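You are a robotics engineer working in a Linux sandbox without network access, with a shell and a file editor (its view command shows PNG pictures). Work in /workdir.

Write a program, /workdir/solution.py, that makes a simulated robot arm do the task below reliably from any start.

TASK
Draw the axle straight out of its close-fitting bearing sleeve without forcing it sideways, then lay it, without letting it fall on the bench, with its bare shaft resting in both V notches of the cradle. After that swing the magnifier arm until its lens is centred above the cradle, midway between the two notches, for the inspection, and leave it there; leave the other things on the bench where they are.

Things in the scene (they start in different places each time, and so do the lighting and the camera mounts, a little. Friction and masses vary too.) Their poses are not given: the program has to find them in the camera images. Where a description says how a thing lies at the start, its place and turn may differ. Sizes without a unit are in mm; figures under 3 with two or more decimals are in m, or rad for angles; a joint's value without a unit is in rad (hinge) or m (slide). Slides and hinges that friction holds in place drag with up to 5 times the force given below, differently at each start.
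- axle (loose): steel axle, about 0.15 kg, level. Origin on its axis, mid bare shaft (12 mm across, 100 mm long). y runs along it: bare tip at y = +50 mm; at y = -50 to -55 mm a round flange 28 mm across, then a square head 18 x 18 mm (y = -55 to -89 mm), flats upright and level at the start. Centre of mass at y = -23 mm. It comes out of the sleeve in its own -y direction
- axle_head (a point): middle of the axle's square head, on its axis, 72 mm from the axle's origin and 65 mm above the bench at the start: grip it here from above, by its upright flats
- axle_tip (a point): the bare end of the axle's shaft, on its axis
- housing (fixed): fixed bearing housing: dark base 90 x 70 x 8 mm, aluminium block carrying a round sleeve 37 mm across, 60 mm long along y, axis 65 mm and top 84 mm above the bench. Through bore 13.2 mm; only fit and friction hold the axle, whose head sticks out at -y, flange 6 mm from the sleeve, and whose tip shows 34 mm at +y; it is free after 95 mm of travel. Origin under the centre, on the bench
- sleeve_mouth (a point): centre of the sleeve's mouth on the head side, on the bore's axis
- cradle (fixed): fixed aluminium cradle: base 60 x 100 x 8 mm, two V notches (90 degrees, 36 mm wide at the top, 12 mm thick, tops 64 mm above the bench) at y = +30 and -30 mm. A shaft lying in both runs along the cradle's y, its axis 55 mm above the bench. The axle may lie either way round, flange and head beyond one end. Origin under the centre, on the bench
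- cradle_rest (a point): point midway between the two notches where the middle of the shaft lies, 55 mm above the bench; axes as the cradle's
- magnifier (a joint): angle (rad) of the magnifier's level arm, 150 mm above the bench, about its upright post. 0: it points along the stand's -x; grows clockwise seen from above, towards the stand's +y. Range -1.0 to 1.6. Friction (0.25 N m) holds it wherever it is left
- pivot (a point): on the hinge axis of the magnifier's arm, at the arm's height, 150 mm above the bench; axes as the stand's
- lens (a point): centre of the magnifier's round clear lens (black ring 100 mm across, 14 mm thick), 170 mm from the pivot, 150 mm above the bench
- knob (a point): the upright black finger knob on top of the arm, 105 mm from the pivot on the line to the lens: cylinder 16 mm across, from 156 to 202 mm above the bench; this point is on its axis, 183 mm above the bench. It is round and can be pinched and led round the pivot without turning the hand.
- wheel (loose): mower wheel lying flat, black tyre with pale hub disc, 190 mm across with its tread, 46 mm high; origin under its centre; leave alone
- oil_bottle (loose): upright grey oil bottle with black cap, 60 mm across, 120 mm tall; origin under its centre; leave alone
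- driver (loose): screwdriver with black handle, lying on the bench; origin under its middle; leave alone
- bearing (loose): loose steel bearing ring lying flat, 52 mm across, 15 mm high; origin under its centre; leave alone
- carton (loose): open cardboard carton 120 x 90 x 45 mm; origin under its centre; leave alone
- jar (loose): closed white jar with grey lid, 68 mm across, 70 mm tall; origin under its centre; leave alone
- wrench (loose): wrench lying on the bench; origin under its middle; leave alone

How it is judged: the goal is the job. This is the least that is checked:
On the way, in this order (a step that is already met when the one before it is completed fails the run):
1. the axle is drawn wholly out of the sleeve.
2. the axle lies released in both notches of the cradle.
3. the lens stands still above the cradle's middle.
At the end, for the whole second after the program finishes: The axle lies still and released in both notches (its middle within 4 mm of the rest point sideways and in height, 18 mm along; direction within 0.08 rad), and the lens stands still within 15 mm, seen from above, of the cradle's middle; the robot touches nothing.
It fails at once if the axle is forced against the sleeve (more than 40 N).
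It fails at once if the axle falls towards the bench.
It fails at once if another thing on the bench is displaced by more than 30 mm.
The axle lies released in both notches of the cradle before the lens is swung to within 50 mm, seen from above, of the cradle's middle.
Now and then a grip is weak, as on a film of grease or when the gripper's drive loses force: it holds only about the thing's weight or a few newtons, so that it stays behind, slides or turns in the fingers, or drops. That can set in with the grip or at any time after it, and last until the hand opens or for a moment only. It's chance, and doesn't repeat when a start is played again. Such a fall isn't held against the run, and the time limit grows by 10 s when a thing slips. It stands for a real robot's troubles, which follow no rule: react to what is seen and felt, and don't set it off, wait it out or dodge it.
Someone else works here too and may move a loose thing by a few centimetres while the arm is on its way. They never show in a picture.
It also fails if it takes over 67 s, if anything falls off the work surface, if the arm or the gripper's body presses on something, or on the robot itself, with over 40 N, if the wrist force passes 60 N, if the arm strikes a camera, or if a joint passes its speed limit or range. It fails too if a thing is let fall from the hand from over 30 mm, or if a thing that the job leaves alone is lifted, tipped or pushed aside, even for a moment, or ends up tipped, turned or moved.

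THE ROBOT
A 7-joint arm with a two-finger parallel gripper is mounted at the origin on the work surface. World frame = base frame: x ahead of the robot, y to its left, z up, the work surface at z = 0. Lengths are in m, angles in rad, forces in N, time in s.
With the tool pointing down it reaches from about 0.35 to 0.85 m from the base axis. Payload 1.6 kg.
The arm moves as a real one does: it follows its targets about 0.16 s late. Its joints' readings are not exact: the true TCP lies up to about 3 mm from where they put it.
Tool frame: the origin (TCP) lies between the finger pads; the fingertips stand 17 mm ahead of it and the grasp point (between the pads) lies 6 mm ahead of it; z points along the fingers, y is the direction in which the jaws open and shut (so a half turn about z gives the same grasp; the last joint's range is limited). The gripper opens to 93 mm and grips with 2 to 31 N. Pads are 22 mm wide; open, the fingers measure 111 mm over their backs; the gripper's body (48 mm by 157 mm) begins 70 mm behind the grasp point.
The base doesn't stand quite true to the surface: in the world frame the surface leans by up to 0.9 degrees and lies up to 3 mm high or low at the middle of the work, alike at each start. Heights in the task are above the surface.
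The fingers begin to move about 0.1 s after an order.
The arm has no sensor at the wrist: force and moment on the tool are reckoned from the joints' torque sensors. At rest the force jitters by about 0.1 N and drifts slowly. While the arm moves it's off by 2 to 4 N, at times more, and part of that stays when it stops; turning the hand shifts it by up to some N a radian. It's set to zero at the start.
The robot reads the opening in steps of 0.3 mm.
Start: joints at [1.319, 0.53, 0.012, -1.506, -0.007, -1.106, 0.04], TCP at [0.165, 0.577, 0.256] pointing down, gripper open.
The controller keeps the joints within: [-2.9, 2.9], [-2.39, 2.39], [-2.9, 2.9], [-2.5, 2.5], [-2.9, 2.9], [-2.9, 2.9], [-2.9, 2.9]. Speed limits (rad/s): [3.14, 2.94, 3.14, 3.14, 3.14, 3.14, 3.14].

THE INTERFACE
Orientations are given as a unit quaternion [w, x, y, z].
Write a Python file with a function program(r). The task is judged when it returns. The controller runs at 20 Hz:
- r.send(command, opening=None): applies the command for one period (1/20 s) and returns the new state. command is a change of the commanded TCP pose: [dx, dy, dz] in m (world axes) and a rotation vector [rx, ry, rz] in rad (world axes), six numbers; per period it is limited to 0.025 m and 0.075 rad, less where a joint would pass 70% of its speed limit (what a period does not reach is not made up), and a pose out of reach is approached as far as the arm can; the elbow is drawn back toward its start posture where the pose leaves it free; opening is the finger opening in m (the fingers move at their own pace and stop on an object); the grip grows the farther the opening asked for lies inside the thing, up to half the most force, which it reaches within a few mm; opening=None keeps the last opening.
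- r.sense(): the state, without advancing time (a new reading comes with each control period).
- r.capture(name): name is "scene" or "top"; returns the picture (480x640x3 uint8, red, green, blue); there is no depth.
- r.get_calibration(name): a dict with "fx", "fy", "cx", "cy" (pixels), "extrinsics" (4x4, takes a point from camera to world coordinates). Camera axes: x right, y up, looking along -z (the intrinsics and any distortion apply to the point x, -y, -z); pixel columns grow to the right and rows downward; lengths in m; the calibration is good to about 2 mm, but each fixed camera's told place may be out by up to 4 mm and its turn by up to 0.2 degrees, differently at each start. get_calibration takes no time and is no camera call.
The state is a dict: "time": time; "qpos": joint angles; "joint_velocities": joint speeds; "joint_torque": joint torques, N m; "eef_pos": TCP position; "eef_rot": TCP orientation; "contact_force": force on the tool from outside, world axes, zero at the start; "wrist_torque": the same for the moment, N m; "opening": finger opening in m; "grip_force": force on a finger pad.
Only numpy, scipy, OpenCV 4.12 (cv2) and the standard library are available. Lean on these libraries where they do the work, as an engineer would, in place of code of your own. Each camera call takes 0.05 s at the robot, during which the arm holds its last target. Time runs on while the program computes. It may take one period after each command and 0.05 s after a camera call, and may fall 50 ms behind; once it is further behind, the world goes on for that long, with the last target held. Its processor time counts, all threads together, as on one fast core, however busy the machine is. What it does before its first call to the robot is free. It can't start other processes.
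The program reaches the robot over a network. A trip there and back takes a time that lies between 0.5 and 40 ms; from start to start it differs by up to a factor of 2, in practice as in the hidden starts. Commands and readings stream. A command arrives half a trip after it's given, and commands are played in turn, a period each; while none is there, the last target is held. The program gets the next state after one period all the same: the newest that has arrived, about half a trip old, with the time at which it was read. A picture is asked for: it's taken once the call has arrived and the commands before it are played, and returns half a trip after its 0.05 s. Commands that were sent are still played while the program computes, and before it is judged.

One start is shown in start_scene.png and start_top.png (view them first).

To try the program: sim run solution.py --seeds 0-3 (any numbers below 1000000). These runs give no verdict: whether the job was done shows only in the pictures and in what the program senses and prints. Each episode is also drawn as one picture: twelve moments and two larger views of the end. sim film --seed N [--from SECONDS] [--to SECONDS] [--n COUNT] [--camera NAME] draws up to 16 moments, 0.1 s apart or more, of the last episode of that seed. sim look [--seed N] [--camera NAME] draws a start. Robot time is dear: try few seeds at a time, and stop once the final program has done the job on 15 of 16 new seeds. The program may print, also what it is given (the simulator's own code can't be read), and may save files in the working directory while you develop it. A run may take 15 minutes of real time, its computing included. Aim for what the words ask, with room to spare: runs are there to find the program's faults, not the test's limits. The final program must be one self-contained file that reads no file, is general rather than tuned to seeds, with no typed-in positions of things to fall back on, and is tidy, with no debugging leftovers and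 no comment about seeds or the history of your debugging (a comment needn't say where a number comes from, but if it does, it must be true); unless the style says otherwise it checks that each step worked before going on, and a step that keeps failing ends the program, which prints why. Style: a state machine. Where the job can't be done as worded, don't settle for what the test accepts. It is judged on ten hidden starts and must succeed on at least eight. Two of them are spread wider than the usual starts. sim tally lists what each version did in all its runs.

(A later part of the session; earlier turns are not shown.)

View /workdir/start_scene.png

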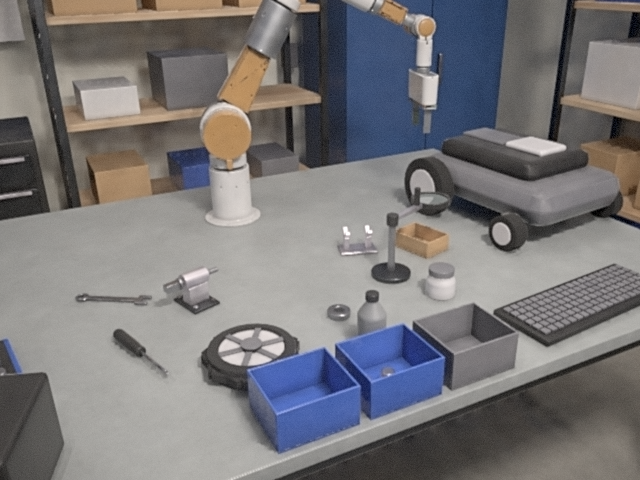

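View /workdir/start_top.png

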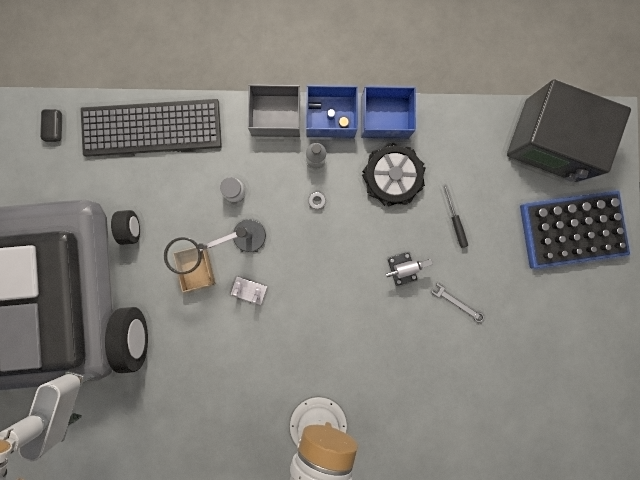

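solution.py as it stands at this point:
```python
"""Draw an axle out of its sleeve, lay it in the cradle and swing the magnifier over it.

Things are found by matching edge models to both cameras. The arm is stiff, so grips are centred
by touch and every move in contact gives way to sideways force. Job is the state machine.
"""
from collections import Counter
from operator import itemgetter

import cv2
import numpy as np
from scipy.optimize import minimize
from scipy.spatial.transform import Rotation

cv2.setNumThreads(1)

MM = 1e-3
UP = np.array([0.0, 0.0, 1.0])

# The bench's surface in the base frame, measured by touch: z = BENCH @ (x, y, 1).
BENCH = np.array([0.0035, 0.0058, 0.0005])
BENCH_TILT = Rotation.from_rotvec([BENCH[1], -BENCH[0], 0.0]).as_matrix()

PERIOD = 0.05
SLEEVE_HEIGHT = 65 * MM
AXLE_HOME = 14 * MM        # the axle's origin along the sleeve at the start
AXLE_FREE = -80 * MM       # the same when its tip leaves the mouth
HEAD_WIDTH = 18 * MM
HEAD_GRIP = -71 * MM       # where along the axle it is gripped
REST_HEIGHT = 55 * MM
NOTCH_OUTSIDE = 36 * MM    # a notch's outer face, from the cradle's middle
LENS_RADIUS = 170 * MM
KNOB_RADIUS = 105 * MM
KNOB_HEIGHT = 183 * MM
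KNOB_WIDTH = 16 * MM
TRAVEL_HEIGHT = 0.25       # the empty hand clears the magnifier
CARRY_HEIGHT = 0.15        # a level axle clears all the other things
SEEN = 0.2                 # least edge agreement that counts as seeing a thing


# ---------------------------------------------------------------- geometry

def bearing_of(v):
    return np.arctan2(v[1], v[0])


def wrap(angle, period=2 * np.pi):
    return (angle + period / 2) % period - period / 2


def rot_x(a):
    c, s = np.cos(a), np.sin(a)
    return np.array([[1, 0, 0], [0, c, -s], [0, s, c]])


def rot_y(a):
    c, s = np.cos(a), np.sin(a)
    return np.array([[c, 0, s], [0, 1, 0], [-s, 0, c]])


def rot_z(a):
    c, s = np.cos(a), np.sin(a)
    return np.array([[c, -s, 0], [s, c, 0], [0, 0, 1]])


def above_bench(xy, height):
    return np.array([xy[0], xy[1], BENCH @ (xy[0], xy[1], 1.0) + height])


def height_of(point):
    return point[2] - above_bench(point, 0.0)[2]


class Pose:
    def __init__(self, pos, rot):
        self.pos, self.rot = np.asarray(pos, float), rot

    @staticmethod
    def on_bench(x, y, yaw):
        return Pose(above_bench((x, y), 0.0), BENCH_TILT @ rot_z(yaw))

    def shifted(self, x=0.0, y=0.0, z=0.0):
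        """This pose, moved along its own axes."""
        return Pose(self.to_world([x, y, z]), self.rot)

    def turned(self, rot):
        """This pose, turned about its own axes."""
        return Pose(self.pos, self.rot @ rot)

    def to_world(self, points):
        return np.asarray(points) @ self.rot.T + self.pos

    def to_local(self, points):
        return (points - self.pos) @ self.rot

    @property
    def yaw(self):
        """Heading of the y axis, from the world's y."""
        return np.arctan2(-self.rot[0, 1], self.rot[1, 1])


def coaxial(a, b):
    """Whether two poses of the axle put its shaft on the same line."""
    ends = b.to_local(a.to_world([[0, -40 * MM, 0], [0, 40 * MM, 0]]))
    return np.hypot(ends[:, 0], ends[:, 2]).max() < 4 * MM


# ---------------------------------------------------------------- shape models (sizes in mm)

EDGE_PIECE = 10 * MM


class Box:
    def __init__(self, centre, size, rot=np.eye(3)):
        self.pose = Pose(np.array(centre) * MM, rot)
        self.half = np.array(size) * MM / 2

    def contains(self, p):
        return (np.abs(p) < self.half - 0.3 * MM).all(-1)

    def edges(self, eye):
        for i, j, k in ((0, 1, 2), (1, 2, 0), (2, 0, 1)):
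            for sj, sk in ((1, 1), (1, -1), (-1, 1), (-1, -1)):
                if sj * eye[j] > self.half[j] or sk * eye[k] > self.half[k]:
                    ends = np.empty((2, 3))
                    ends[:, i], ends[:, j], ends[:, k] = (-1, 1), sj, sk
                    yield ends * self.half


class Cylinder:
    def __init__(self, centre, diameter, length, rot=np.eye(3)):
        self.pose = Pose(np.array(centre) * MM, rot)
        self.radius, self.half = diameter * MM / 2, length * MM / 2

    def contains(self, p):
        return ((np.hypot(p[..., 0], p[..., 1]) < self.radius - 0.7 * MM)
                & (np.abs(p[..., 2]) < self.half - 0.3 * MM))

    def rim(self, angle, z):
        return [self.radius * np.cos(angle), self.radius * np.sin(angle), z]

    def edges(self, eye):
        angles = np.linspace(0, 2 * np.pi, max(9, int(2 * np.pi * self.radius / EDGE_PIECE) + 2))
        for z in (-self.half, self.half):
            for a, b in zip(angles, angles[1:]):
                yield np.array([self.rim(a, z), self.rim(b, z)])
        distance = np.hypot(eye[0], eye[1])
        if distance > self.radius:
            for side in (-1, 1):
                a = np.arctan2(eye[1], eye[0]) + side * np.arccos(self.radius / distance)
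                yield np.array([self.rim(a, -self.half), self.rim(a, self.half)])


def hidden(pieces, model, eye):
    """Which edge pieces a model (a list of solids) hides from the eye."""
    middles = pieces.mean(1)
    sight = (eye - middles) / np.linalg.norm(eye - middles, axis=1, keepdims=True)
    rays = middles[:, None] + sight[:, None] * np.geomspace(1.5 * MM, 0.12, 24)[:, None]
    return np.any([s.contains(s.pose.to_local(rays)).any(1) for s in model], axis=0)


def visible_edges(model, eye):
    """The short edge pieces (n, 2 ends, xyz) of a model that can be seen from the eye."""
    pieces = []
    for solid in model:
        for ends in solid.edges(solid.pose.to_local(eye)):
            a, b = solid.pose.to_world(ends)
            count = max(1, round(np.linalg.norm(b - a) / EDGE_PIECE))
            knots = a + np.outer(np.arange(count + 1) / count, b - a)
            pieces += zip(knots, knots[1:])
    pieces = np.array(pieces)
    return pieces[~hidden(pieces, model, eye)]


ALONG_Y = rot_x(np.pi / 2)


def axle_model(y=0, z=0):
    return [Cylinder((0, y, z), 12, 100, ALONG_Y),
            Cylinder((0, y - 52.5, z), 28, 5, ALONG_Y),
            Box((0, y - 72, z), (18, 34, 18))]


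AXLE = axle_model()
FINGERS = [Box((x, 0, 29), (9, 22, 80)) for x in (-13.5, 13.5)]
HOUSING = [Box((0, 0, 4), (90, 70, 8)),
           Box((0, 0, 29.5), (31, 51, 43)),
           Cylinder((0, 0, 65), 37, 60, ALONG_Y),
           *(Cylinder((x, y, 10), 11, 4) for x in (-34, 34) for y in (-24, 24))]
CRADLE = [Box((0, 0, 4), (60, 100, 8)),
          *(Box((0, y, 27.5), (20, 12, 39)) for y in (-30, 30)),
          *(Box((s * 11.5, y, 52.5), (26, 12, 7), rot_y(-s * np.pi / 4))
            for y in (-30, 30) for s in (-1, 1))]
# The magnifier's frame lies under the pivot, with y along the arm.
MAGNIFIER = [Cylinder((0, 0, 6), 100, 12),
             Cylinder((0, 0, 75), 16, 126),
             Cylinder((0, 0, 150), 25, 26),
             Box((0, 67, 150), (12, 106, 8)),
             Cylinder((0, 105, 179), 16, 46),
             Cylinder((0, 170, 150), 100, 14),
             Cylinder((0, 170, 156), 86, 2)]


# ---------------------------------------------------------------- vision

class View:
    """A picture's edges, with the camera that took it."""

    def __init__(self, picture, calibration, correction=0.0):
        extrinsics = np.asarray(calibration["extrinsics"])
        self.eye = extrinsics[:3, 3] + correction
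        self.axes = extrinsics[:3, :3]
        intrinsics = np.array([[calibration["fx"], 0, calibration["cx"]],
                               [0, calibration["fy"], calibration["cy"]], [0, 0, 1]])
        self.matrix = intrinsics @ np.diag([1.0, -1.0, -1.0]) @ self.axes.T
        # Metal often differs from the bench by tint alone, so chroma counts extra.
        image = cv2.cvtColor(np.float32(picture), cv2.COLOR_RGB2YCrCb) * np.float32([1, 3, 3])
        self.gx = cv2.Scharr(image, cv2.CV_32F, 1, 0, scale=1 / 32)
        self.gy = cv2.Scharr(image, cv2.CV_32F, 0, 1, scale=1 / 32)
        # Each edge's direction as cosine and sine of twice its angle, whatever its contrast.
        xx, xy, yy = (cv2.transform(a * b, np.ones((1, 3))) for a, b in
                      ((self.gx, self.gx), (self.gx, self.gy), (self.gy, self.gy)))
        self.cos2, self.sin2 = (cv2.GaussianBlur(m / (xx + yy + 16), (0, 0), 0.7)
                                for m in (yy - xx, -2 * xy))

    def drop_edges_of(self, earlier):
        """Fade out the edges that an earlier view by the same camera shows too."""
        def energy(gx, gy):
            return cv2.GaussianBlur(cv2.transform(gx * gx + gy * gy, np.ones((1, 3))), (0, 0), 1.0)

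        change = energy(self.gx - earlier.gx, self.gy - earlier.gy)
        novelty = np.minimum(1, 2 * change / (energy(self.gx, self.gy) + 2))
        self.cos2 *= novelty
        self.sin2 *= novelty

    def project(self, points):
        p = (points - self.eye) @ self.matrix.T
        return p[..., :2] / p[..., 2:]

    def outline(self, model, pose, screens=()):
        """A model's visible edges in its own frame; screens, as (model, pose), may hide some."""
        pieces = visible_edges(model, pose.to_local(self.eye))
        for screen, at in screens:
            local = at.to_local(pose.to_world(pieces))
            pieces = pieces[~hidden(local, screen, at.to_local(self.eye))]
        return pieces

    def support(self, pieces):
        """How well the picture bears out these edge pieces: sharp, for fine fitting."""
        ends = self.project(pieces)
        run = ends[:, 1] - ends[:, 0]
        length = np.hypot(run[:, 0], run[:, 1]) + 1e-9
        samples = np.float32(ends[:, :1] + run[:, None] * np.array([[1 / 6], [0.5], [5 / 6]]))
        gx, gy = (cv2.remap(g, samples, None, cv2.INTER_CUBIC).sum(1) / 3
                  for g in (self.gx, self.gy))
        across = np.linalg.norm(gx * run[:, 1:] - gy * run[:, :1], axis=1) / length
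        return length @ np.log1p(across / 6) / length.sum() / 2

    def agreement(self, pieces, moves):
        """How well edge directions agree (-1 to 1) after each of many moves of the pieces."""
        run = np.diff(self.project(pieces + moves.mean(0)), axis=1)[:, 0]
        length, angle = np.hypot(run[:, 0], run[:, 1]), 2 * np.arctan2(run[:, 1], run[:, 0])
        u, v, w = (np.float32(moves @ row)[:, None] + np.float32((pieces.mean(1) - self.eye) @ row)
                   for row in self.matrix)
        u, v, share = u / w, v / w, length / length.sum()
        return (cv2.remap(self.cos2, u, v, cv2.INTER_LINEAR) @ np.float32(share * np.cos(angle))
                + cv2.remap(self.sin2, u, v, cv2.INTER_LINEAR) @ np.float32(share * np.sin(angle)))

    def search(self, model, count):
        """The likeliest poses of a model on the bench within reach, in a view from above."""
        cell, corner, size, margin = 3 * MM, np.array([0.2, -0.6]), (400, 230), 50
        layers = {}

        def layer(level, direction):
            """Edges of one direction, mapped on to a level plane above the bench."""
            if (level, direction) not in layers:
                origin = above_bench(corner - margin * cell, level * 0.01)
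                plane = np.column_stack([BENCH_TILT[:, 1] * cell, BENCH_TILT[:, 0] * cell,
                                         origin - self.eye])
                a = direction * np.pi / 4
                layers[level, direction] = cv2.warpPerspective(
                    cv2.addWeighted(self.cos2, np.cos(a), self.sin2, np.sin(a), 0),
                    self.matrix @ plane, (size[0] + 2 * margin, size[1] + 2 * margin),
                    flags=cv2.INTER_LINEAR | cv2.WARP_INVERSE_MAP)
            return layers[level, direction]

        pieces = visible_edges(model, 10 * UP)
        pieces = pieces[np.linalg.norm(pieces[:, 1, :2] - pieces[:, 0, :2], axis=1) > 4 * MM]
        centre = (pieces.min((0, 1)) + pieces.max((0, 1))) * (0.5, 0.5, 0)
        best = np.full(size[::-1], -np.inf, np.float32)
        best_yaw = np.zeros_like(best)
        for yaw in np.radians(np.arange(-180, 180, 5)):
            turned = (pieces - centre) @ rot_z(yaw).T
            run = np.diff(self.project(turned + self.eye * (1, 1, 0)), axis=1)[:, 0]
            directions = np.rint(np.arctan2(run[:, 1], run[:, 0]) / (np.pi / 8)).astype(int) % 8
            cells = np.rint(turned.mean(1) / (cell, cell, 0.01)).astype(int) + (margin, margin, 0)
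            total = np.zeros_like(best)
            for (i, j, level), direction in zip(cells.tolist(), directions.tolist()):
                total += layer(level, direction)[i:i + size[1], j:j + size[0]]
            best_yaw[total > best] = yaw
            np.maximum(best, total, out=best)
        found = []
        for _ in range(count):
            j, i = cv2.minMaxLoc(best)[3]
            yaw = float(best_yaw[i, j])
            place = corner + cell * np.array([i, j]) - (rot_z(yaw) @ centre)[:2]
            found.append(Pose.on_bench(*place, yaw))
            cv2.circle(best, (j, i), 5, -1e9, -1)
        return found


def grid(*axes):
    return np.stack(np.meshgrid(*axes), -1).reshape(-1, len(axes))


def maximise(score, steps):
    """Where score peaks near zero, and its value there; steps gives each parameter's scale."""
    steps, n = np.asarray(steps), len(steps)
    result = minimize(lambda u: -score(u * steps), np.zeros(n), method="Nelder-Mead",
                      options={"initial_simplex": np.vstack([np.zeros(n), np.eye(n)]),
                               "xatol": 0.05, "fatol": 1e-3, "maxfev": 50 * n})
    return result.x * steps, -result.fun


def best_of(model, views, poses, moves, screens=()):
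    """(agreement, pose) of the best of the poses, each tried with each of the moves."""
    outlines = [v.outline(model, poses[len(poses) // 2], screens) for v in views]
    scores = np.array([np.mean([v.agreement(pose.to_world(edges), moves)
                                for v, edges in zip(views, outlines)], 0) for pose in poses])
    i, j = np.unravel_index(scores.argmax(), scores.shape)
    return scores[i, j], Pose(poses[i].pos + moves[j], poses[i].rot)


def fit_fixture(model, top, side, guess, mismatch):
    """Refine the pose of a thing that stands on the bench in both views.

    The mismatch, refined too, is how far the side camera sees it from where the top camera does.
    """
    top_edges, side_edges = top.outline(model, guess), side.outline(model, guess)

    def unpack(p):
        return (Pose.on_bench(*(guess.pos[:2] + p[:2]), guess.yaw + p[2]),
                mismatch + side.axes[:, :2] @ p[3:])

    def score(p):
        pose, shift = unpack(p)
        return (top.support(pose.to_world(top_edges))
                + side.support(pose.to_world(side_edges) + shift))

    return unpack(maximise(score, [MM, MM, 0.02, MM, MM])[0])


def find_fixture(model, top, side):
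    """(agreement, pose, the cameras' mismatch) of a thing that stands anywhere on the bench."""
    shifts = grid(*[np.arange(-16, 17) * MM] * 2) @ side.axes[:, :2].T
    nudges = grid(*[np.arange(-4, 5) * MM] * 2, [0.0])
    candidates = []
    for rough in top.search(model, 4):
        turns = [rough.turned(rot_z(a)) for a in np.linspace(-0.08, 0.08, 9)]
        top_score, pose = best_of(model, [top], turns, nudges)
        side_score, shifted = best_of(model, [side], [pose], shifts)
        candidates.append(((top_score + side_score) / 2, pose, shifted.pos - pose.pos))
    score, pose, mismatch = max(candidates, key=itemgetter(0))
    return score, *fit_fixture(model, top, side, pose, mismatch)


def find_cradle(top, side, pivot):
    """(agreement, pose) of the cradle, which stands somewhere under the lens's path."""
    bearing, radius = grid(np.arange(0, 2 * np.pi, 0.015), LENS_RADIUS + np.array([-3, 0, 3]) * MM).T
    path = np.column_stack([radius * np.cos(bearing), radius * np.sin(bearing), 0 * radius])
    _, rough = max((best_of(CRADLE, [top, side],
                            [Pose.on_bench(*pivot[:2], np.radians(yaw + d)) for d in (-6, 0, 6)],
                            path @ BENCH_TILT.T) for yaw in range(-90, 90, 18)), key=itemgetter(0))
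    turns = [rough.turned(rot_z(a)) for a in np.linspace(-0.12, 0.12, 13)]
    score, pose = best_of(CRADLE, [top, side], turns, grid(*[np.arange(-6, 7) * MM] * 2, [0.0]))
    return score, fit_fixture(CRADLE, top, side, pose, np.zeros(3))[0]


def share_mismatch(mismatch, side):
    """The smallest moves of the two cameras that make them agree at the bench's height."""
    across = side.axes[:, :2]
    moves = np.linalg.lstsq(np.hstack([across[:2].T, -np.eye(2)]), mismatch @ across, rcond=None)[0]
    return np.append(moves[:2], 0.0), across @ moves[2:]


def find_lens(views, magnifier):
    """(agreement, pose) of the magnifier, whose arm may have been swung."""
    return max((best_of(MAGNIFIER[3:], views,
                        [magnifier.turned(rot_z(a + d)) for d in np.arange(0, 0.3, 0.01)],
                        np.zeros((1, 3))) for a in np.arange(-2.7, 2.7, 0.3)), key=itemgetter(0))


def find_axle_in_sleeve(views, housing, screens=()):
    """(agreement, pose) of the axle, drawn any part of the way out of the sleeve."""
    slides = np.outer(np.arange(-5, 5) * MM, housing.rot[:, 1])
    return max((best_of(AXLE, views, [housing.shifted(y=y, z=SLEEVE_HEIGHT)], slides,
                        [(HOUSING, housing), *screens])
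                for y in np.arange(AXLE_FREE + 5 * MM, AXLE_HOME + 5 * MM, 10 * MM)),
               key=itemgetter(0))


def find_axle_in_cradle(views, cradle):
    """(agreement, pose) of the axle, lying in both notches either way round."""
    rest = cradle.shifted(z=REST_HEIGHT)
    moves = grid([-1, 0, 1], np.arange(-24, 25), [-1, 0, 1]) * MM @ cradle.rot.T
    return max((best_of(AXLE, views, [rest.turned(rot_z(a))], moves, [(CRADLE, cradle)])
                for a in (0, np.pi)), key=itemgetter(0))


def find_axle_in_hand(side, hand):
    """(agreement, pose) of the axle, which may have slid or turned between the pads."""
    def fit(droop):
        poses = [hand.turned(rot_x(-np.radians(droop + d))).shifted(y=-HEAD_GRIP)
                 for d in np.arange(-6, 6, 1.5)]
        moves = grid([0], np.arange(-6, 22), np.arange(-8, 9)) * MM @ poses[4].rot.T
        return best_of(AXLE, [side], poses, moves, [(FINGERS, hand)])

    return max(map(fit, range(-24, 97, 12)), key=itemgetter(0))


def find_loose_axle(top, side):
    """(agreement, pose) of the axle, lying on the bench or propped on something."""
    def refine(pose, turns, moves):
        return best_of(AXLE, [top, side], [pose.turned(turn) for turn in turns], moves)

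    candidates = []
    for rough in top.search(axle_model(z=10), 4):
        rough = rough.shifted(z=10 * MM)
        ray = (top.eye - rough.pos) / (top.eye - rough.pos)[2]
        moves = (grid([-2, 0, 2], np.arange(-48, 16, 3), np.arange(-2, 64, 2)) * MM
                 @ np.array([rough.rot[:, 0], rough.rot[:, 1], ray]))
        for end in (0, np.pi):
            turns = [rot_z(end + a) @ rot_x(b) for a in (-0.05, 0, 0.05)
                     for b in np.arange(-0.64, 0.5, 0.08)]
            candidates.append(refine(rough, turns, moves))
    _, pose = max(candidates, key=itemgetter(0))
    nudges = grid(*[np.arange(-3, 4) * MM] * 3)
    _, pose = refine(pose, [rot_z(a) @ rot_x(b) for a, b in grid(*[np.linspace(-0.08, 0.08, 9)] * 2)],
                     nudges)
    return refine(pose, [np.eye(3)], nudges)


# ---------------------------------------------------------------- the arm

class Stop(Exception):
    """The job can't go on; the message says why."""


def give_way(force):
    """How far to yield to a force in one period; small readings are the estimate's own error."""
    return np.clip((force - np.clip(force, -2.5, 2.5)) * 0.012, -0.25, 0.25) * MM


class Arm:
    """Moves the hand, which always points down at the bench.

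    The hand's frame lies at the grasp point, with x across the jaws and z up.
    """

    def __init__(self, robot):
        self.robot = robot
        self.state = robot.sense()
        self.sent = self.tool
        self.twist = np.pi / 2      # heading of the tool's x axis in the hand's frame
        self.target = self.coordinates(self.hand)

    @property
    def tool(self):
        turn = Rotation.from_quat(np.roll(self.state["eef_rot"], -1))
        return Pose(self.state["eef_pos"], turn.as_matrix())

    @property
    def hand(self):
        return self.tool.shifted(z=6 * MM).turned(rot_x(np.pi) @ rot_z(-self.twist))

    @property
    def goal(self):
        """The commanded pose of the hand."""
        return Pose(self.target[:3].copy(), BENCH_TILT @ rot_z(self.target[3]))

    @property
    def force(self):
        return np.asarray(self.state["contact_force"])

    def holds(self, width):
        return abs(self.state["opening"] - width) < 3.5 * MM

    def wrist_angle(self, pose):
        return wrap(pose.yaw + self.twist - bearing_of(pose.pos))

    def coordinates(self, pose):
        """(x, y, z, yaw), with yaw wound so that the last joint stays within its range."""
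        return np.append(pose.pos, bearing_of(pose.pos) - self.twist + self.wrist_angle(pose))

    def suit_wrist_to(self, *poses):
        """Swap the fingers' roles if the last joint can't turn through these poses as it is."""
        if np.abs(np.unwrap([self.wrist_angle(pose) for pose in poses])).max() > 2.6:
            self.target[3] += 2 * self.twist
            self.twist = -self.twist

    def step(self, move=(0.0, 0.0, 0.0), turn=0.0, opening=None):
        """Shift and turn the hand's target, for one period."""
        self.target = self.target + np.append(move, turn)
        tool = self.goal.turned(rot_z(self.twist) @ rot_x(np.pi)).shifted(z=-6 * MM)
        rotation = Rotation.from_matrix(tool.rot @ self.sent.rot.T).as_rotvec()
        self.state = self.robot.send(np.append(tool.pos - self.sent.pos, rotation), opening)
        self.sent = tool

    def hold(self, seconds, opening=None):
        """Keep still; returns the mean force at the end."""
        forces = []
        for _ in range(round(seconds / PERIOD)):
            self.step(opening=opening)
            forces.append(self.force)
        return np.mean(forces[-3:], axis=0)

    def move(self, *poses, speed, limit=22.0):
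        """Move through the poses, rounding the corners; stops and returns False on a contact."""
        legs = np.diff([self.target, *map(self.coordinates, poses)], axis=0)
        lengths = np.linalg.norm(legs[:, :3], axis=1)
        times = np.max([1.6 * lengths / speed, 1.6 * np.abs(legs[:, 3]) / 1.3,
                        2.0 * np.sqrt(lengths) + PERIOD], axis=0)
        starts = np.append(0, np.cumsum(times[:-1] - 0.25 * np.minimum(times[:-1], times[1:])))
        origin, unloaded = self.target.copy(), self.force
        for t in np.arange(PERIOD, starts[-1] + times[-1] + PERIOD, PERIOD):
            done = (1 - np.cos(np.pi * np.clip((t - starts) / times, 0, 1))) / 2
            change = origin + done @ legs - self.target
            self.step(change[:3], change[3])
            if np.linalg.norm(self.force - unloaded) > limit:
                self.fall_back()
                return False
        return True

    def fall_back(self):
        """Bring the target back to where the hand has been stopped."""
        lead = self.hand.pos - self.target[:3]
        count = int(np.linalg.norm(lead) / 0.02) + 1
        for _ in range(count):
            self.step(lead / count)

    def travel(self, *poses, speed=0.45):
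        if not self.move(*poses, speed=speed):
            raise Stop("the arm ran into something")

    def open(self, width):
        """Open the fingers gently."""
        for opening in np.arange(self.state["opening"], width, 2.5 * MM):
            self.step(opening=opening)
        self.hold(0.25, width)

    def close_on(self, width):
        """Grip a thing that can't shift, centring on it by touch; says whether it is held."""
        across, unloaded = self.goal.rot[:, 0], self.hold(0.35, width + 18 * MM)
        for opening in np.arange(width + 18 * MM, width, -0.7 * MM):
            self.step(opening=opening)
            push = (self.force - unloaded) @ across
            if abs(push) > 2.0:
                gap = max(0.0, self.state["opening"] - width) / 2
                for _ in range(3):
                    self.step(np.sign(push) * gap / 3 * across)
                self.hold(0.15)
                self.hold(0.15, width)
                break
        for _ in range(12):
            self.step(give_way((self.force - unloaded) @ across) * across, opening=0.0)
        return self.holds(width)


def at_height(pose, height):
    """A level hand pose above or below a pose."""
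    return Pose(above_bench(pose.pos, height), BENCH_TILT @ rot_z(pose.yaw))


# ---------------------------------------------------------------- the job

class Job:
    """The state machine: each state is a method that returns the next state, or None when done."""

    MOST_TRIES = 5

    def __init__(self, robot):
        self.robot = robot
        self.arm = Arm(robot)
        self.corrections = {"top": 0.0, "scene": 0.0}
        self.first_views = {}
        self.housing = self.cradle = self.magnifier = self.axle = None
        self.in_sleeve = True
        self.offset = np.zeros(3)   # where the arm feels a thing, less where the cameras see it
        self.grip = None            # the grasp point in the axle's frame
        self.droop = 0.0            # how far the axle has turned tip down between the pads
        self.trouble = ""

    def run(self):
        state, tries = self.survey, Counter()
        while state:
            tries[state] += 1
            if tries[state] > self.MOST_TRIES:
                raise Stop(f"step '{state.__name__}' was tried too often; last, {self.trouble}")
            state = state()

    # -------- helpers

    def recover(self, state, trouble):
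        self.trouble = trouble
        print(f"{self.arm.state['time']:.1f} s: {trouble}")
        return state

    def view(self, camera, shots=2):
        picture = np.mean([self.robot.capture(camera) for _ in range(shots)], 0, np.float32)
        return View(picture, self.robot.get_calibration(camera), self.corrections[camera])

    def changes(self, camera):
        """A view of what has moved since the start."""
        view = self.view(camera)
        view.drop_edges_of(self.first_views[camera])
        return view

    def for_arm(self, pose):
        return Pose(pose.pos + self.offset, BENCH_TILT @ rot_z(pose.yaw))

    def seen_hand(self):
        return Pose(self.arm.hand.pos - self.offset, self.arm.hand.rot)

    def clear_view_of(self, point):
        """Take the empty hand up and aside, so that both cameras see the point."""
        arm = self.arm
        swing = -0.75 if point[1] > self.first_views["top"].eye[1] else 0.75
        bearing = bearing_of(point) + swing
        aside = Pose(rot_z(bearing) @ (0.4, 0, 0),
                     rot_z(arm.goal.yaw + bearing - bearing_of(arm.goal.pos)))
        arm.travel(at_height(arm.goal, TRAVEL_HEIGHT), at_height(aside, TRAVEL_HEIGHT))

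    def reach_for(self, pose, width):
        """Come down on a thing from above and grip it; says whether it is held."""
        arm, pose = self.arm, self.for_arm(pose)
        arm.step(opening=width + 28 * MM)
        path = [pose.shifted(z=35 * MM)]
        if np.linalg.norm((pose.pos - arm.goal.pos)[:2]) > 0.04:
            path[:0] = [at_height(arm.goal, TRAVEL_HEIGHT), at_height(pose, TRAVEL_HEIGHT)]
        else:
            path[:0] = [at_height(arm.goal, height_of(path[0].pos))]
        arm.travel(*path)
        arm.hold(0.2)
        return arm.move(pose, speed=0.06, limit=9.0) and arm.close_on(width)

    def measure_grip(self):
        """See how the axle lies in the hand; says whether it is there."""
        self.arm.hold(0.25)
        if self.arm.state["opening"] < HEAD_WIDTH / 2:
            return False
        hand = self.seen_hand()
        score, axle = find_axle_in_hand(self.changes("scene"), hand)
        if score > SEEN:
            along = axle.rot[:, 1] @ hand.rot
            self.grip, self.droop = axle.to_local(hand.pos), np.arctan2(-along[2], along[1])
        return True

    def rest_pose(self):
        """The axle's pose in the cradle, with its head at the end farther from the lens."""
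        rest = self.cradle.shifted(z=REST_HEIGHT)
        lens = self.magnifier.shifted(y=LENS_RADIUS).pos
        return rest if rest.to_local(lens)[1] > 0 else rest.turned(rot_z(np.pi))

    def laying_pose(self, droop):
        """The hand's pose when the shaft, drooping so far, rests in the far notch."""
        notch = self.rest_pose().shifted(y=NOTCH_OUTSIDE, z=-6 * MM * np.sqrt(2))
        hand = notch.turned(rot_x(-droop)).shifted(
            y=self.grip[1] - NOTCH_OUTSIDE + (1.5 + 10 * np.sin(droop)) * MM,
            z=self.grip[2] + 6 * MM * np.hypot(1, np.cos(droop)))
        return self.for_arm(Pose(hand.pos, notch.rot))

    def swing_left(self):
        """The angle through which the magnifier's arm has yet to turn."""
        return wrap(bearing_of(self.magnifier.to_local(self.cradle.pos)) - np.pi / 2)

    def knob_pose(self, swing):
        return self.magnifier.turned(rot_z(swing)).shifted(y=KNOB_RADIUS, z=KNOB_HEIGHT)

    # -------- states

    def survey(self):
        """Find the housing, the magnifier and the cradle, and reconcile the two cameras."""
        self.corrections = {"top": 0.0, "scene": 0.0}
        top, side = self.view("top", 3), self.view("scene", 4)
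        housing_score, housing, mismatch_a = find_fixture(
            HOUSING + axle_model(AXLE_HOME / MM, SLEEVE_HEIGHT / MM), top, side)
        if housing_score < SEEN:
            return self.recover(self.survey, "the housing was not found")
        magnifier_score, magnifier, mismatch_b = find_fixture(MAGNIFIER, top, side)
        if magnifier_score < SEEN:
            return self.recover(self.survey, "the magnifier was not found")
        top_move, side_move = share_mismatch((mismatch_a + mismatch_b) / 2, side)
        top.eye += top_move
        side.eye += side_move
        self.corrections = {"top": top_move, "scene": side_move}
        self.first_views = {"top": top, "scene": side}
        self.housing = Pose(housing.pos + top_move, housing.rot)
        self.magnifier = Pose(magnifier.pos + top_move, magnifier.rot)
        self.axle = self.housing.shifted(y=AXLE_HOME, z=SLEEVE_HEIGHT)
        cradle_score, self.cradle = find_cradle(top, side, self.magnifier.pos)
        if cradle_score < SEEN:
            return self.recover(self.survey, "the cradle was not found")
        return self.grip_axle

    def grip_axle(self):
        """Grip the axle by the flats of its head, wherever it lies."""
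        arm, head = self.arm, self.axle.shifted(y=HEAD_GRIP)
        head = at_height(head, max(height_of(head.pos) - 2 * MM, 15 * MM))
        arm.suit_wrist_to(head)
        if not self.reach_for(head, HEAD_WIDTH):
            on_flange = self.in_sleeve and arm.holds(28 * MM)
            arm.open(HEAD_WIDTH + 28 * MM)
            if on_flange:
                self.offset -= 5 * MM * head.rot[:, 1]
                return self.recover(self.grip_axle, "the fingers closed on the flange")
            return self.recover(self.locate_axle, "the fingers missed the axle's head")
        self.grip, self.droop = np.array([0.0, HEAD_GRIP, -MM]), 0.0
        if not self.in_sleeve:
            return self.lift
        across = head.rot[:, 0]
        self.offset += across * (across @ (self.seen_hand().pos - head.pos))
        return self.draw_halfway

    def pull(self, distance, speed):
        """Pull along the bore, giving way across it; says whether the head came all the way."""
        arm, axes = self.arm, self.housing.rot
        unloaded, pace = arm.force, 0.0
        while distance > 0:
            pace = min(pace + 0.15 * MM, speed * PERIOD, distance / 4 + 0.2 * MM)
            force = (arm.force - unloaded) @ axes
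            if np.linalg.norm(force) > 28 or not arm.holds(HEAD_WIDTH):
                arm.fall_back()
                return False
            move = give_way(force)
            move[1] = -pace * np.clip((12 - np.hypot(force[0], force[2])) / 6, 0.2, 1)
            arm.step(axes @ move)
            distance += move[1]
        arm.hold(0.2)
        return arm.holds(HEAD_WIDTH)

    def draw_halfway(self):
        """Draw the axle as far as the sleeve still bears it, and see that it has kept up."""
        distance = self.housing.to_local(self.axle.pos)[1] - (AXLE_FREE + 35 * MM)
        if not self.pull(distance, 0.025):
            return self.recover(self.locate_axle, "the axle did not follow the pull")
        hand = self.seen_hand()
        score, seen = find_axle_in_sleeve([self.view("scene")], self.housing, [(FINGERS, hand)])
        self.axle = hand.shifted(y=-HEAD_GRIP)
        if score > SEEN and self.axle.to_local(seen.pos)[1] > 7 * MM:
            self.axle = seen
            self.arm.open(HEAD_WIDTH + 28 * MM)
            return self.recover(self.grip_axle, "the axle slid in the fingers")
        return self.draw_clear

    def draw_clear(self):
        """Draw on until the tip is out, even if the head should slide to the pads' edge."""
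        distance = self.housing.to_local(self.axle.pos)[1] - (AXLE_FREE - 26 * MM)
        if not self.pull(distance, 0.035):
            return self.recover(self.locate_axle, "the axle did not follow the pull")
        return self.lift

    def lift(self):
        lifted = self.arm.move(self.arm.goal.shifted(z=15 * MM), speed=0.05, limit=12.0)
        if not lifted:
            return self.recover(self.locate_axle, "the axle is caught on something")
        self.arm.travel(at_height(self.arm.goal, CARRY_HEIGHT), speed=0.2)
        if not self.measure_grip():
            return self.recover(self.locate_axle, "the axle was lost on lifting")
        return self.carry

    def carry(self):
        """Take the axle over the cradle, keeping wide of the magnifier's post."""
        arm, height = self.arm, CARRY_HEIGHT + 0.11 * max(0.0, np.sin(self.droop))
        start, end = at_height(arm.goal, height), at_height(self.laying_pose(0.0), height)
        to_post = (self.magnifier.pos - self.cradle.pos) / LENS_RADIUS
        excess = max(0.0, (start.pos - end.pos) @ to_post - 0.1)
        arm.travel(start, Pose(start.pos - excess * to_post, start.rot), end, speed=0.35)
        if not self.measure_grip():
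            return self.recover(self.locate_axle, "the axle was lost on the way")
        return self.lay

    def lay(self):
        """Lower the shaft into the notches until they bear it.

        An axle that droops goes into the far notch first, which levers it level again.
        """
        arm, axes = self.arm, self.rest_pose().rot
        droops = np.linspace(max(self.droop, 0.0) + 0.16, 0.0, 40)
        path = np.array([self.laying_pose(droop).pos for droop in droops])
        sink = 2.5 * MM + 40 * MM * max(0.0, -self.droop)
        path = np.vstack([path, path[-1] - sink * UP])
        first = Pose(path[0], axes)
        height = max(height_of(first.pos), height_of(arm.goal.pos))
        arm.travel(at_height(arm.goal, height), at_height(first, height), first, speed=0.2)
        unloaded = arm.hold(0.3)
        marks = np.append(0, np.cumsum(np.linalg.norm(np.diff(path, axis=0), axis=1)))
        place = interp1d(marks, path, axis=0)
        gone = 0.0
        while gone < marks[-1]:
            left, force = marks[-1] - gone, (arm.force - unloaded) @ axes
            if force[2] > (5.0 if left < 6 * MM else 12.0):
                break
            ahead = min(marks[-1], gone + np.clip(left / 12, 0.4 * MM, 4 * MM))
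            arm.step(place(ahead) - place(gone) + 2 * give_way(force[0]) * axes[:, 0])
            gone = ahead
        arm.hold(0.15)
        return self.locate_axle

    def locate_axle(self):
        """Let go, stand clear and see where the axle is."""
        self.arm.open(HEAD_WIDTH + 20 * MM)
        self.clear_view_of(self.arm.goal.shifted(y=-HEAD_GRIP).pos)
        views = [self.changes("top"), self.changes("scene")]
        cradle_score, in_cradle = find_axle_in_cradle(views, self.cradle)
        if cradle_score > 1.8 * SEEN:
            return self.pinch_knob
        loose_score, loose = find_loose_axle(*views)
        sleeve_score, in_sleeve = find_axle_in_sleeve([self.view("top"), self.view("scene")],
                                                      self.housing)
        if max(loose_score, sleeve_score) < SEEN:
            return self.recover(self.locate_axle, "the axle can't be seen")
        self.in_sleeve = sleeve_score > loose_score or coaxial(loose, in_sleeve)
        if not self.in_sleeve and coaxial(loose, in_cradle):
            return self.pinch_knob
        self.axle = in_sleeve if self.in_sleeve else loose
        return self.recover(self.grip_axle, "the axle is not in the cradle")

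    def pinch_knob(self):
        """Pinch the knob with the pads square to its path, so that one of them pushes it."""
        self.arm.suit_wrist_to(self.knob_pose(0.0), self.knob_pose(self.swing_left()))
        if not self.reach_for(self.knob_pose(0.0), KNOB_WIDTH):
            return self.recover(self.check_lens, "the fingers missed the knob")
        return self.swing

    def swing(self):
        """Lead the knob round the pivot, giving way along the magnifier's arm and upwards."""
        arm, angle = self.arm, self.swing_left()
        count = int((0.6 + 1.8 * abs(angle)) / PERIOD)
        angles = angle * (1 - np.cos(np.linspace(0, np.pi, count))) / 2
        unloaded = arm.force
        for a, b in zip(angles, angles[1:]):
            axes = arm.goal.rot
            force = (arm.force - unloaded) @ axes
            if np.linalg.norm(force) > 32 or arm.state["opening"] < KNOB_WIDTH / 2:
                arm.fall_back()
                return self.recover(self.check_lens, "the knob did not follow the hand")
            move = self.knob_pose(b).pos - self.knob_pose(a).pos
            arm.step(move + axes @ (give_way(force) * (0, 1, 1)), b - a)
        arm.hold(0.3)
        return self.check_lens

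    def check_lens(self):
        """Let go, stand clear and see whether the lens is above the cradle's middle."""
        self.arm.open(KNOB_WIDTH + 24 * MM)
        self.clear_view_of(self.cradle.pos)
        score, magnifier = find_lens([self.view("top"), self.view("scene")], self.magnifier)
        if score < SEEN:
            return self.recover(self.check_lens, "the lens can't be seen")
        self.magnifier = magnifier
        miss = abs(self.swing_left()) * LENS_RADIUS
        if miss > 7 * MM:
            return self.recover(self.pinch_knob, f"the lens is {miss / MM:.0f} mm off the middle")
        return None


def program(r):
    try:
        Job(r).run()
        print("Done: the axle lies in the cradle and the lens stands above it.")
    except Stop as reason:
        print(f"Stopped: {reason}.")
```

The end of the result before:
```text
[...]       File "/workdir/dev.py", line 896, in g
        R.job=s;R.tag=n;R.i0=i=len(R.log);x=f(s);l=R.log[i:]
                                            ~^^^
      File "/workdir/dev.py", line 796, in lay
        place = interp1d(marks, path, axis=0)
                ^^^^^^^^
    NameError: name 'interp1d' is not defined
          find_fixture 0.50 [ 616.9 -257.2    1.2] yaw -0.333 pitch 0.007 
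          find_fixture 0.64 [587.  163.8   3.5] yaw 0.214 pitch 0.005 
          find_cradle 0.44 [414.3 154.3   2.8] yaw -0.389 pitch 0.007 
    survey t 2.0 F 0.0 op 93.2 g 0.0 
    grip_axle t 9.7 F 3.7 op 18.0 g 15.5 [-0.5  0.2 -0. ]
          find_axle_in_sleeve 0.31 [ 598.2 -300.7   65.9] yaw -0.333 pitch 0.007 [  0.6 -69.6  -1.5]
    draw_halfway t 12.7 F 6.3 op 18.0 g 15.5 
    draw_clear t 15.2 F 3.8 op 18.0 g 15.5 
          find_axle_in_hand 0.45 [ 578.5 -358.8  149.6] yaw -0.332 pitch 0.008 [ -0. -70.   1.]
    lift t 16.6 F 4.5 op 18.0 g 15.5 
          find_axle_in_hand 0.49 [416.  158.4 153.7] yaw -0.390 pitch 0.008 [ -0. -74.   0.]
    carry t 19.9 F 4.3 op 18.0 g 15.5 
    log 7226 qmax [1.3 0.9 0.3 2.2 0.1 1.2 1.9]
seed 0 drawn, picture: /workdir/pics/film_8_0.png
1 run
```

```bash
cd /workdir; sed -i 's/^from scipy.optimize/from scipy.interpolate import interp1d\nfrom scipy.optimize/' solution.py; cat solution.py devtail.py > dev.py; sim run dev.py --seeds 4-5
```

```text
seed 4: ran (70.33 s, 8.46 s of it while the program computed)
  peaks (forces smoothed over 0.04 s; joint_speed as a share of its limit): {'wrist_N': 6.7, 'joint_speed': 0.39}
  printed:
          find_fixture 0.47 [441.8 -29.5   1.9] yaw -0.307 pitch 0.007 
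          find_fixture 0.61 [654.9  95.8   3.3] yaw 0.270 pitch 0.005 
          find_cradle 0.44 [486.  116.4   2.9] yaw -0.114 pitch 0.006 
    survey t 1.3 F 0.0 op 93.2 g 0.0 
    grip_axle t 8.1 F 5.5 op 18.0 g 10.9 [ 0.8 -0.3  0. ]
    9.7 s: the axle did not follow the pull
    draw_halfway t 9.7 F 7.2 op 2.9 g 0.0 
          find_axle_in_cradle 0.00 [485.5 122.2  57.9] yaw -0.114 pitch 0.006 [-1.  6. -0.]
          find_loose_axle 0.17 [217.8 376.   12.4] yaw -0.692 pitch -0.393 
          find_axle_in_sleeve 0.33 [443.6 -18.6  66.9] yaw -0.307 pitch 0.007 [-190.   199.9  186.3]
    12.7 s: the axle is not in the cradle
    locate_axle t 14.8 F 4.3 op 38.0 g 0.0 
    grip_axle t 20.1 F 4.0 op 18.0 g 15.5 [ 1.1 -0.4  0. ]
          find_axle_in_sleeve 0.39 [421.9 -87.2  66.5] yaw -0.307 pitch 0.007 [ -0.4 -54.7  -1.4]
    draw_halfway t 23.1 F 5.0 op 18.0 g 15.5 
    draw_clear t 25.5 F 4.6 op 18.0 g 15.5 
          find_axle_in_hand 0.28 [ 407.  -132.4  154. ] yaw -0.307 pitch 0.139 [  0.  -68.5   6.2]
    lift t 27.0 F 3.6 op 18.0 g 15.5 
          find_axle_in_hand 0.57 [485.9 119.6 154.7] yaw -0.114 pitch 0.008 [ -0. -71.  -1.]
    carry t 28.7 F 3.9 op 18.0 g 15.5 
    lay t 31.3 F 5.9 op 18.0 g 15.5 
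          find_axle_in_cradle 0.32 [486.2 119.1  56.9] yaw -0.114 pitch 0.006 [ 0.  3. -1.]
          find_loose_axle 0.26 [ 188.4 -232.3   32.8] yaw 1.165 pitch 0.059 
          find_axle_in_sleeve 0.05 [434.3 -48.1  66.7] yaw -0.307 pitch 0.007 [ -37.3 -157.9  185.7]
    33.8 s: the axle is not in the cradle
    locate_axle t 35.7 F 6.7 op 38.0 g 0.0 
    42.7 s: the fingers missed the axle's head
    grip_axle t 42.7 F 6.9 op 46.0 g 0.0 [ 1.1 -0.4  0. ]
          find_axle_in_cradle 0.32 [486.2 119.1  56.9] yaw -0.114 pitch 0.006 [ 0.  3. -1.]
          find_loose_axle 0.29 [208.  -39.    7.1] yaw 1.616 pitch 0.076 
          find_axle_in_sleeve 0.07 [421.  -90.1  66.5] yaw -0.307 pitch 0.007 [-39.7  12.4 186.5]
    44.7 s: the axle is not in the cradle
    locate_axle t 46.4 F 6.2 op 38.0 g 0.0 
    52.6 s: the fingers missed the axle's head
    grip_axle t 52.6 F 5.6 op 46.0 g 0.0 [ 1.1 -0.4  0. ]
          find_axle_in_cradle 0.32 [485.  117.2  56.9] yaw -0.114 pitch 0.006 [-1.  1. -1.]
          find_loose_axle 0.28 [523.9  97.6  75.9] yaw -0.157 pitch 0.006 
          find_axle_in_sleeve 0.06 [434.3 -48.1  66.7] yaw -0.307 pitch 0.007 [-170.3  208.6  185.4]
    54.7 s: the axle is not in the cradle
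    locate_axle t 56.6 F 5.8 op 38.0 g 0.0 
    65.0 s: the fingers missed the axle's head
    grip_axle t 65.0 F 8.5 op 46.0 g 0.1 [ 1.1 -0.4  0. ]
          find_axle_in_cradle 0.33 [487.2 119.   56.9] yaw -0.114 pitch 0.006 [ 1.  3. -1.]
          find_loose_axle 0.23 [ 178.9 -259.2    5.6] yaw 1.065 pitch 0.040 
          find_axle_in_sleeve 0.04 [434.3 -48.1  66.7] yaw -0.307 pitch 0.007 [ -40.6 -177.5  185.5]
    67.1 s: the axle is not in the cradle
    locate_axle t 68.9 F 9.1 op 38.0 g 0.0 
    Stopped: step 'grip_axle' was tried too often; last, the axle is not in the cradle.
    log 2714 qmax [1.3 0.7 0.5 2.5 0.5 1.1 1.8]
seed 5: stopped at 67.00 s: out of time (67.0 s, 8.05 s of it while the program computed)
  peaks (forces smoothed over 0.04 s; joint_speed as a share of its limit): {'wrist_N': 7.28, 'joint_speed': 0.45}
  printed:
          find_fixture 0.53 [ 621.6 -130.1    1.9] yaw -0.138 pitch 0.006 
          find_fixture 0.56 [619.7 283.6   4.3] yaw 0.434 pitch 0.004 
          find_cradle 0.35 [451.8 322.2   4. ] yaw 0.256 pitch 0.005 
    survey t 1.4 F 0.0 op 93.2 g 0.0 
    grip_axle t 8.8 F 3.6 op 18.0 g 15.5 [ 0. -0.  0.]
          find_axle_in_sleeve 0.46 [ 614.3 -176.9   66.6] yaw -0.138 pitch 0.006 [  0.  -69.6  -1.3]
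    draw_halfway t 11.8 F 3.1 op 18.0 g 15.5 
    draw_clear t 14.3 F 2.9 op 18.0 g 15.5 
          find_axle_in_hand 0.54 [ 605.6 -238.7  152.4] yaw -0.138 pitch 0.008 [  0. -69.  -1.]
    lift t 15.8 F 3.4 op 18.0 g 15.5 
          find_axle_in_hand 0.49 [450.2 327.6 156.7] yaw 0.255 pitch 0.032 [ -0.  -74.    0.1]
    carry t 19.3 F 3.7 op 18.0 g 15.5 
    lay t 21.7 F 7.9 op 18.0 g 15.5 
          find_axle_in_cradle 0.34 [450.4 322.6  58.9] yaw 0.256 pitch 0.005 [-1.  1.  0.]
          find_loose_axle 0.29 [233.  -16.5  51.2] yaw 1.601 pitch 0.156 
          find_axle_in_sleeve 0.03 [ 623.3 -112.6   67. ] yaw -0.138 pitch 0.006 [-231.8   39.7  185.8]
    24.2 s: the axle is not in the cradle
    locate_axle t 26.1 F 7.6 op 38.0 g 0.0 
    32.9 s: the fingers missed the axle's head
    grip_axle t 32.9 F 4.5 op 46.0 g 0.0 [ 0. -0.  0.]
          find_axle_in_cradle 0.34 [450.4 322.6  58.9] yaw 0.256 pitch 0.005 [-1.  1.  0.]
          find_loose_axle 0.30 [191.  391.4   7.4] yaw 2.421 pitch -0.087 
          find_axle_in_sleeve 0.04 [ 623.3 -112.6   67. ] yaw -0.138 pitch 0.006 [-357.   307.5  185.4]
    35.0 s: the axle is not in the cradle
    locate_axle t 36.8 F 4.4 op 38.0 g 0.0 
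    43.2 s: the fingers missed the axle's head
    grip_axle t 43.2 F 3.8 op 46.0 g 0.0 [ 0. -0.  0.]
          find_axle_in_cradle 0.33 [450.4 322.6  58.9] yaw 0.256 pitch 0.005 [-1.  1.  0.]
          find_loose_axle 0.31 [297.1 263.1  76.1] yaw 1.913 pitch 0.035 
          find_axle_in_sleeve 0.04 [ 623.3 -112.6   67. ] yaw -0.138 pitch 0.006 [-288.5  227.7  185.5]
    45.4 s: the axle is not in the cradle
    locate_axle t 47.4 F 3.8 op 38.0 g 0.0 
    53.5 s: the fingers missed the axle's head
    grip_axle t 53.5 F 5.1 op 46.0 g 0.0 [ 0. -0.  0.]
          find_axle_in_cradle 0.34 [450.4 322.6  58.9] yaw 0.256 pitch 0.005 [-1.  1.  0.]
          find_loose_axle 0.29 [230.2  53.7  79.6] yaw 1.541 pitch 0.156 
          find_axle_in_sleeve 0.04 [ 623.3 -112.6   67. ] yaw -0.138 pitch 0.006 [-239.    81.5  185. ]
    55.6 s: the axle is not in the cradle
    locate_axle t 57.7 F 5.3 op 38.0 g 0.0 
    63.8 s: the fingers missed the axle's head
    grip_axle t 63.8 F 6.2 op 46.0 g 0.0 [ 0. -0.  0.]
          find_axle_in_cradle 0.34 [450.4 322.6  58.9] yaw 0.256 pitch 0.005 [-1.  1.  0.]
          find_loose_axle 0.23 [ 187.1 -240.1   67.6] yaw 1.222 pitch 0.099 
seed 4 drawn, picture: /workdir/pics/film_10_4.png
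seed 5 drawn, picture: /workdir/pics/film_10_5.png
2 run
```

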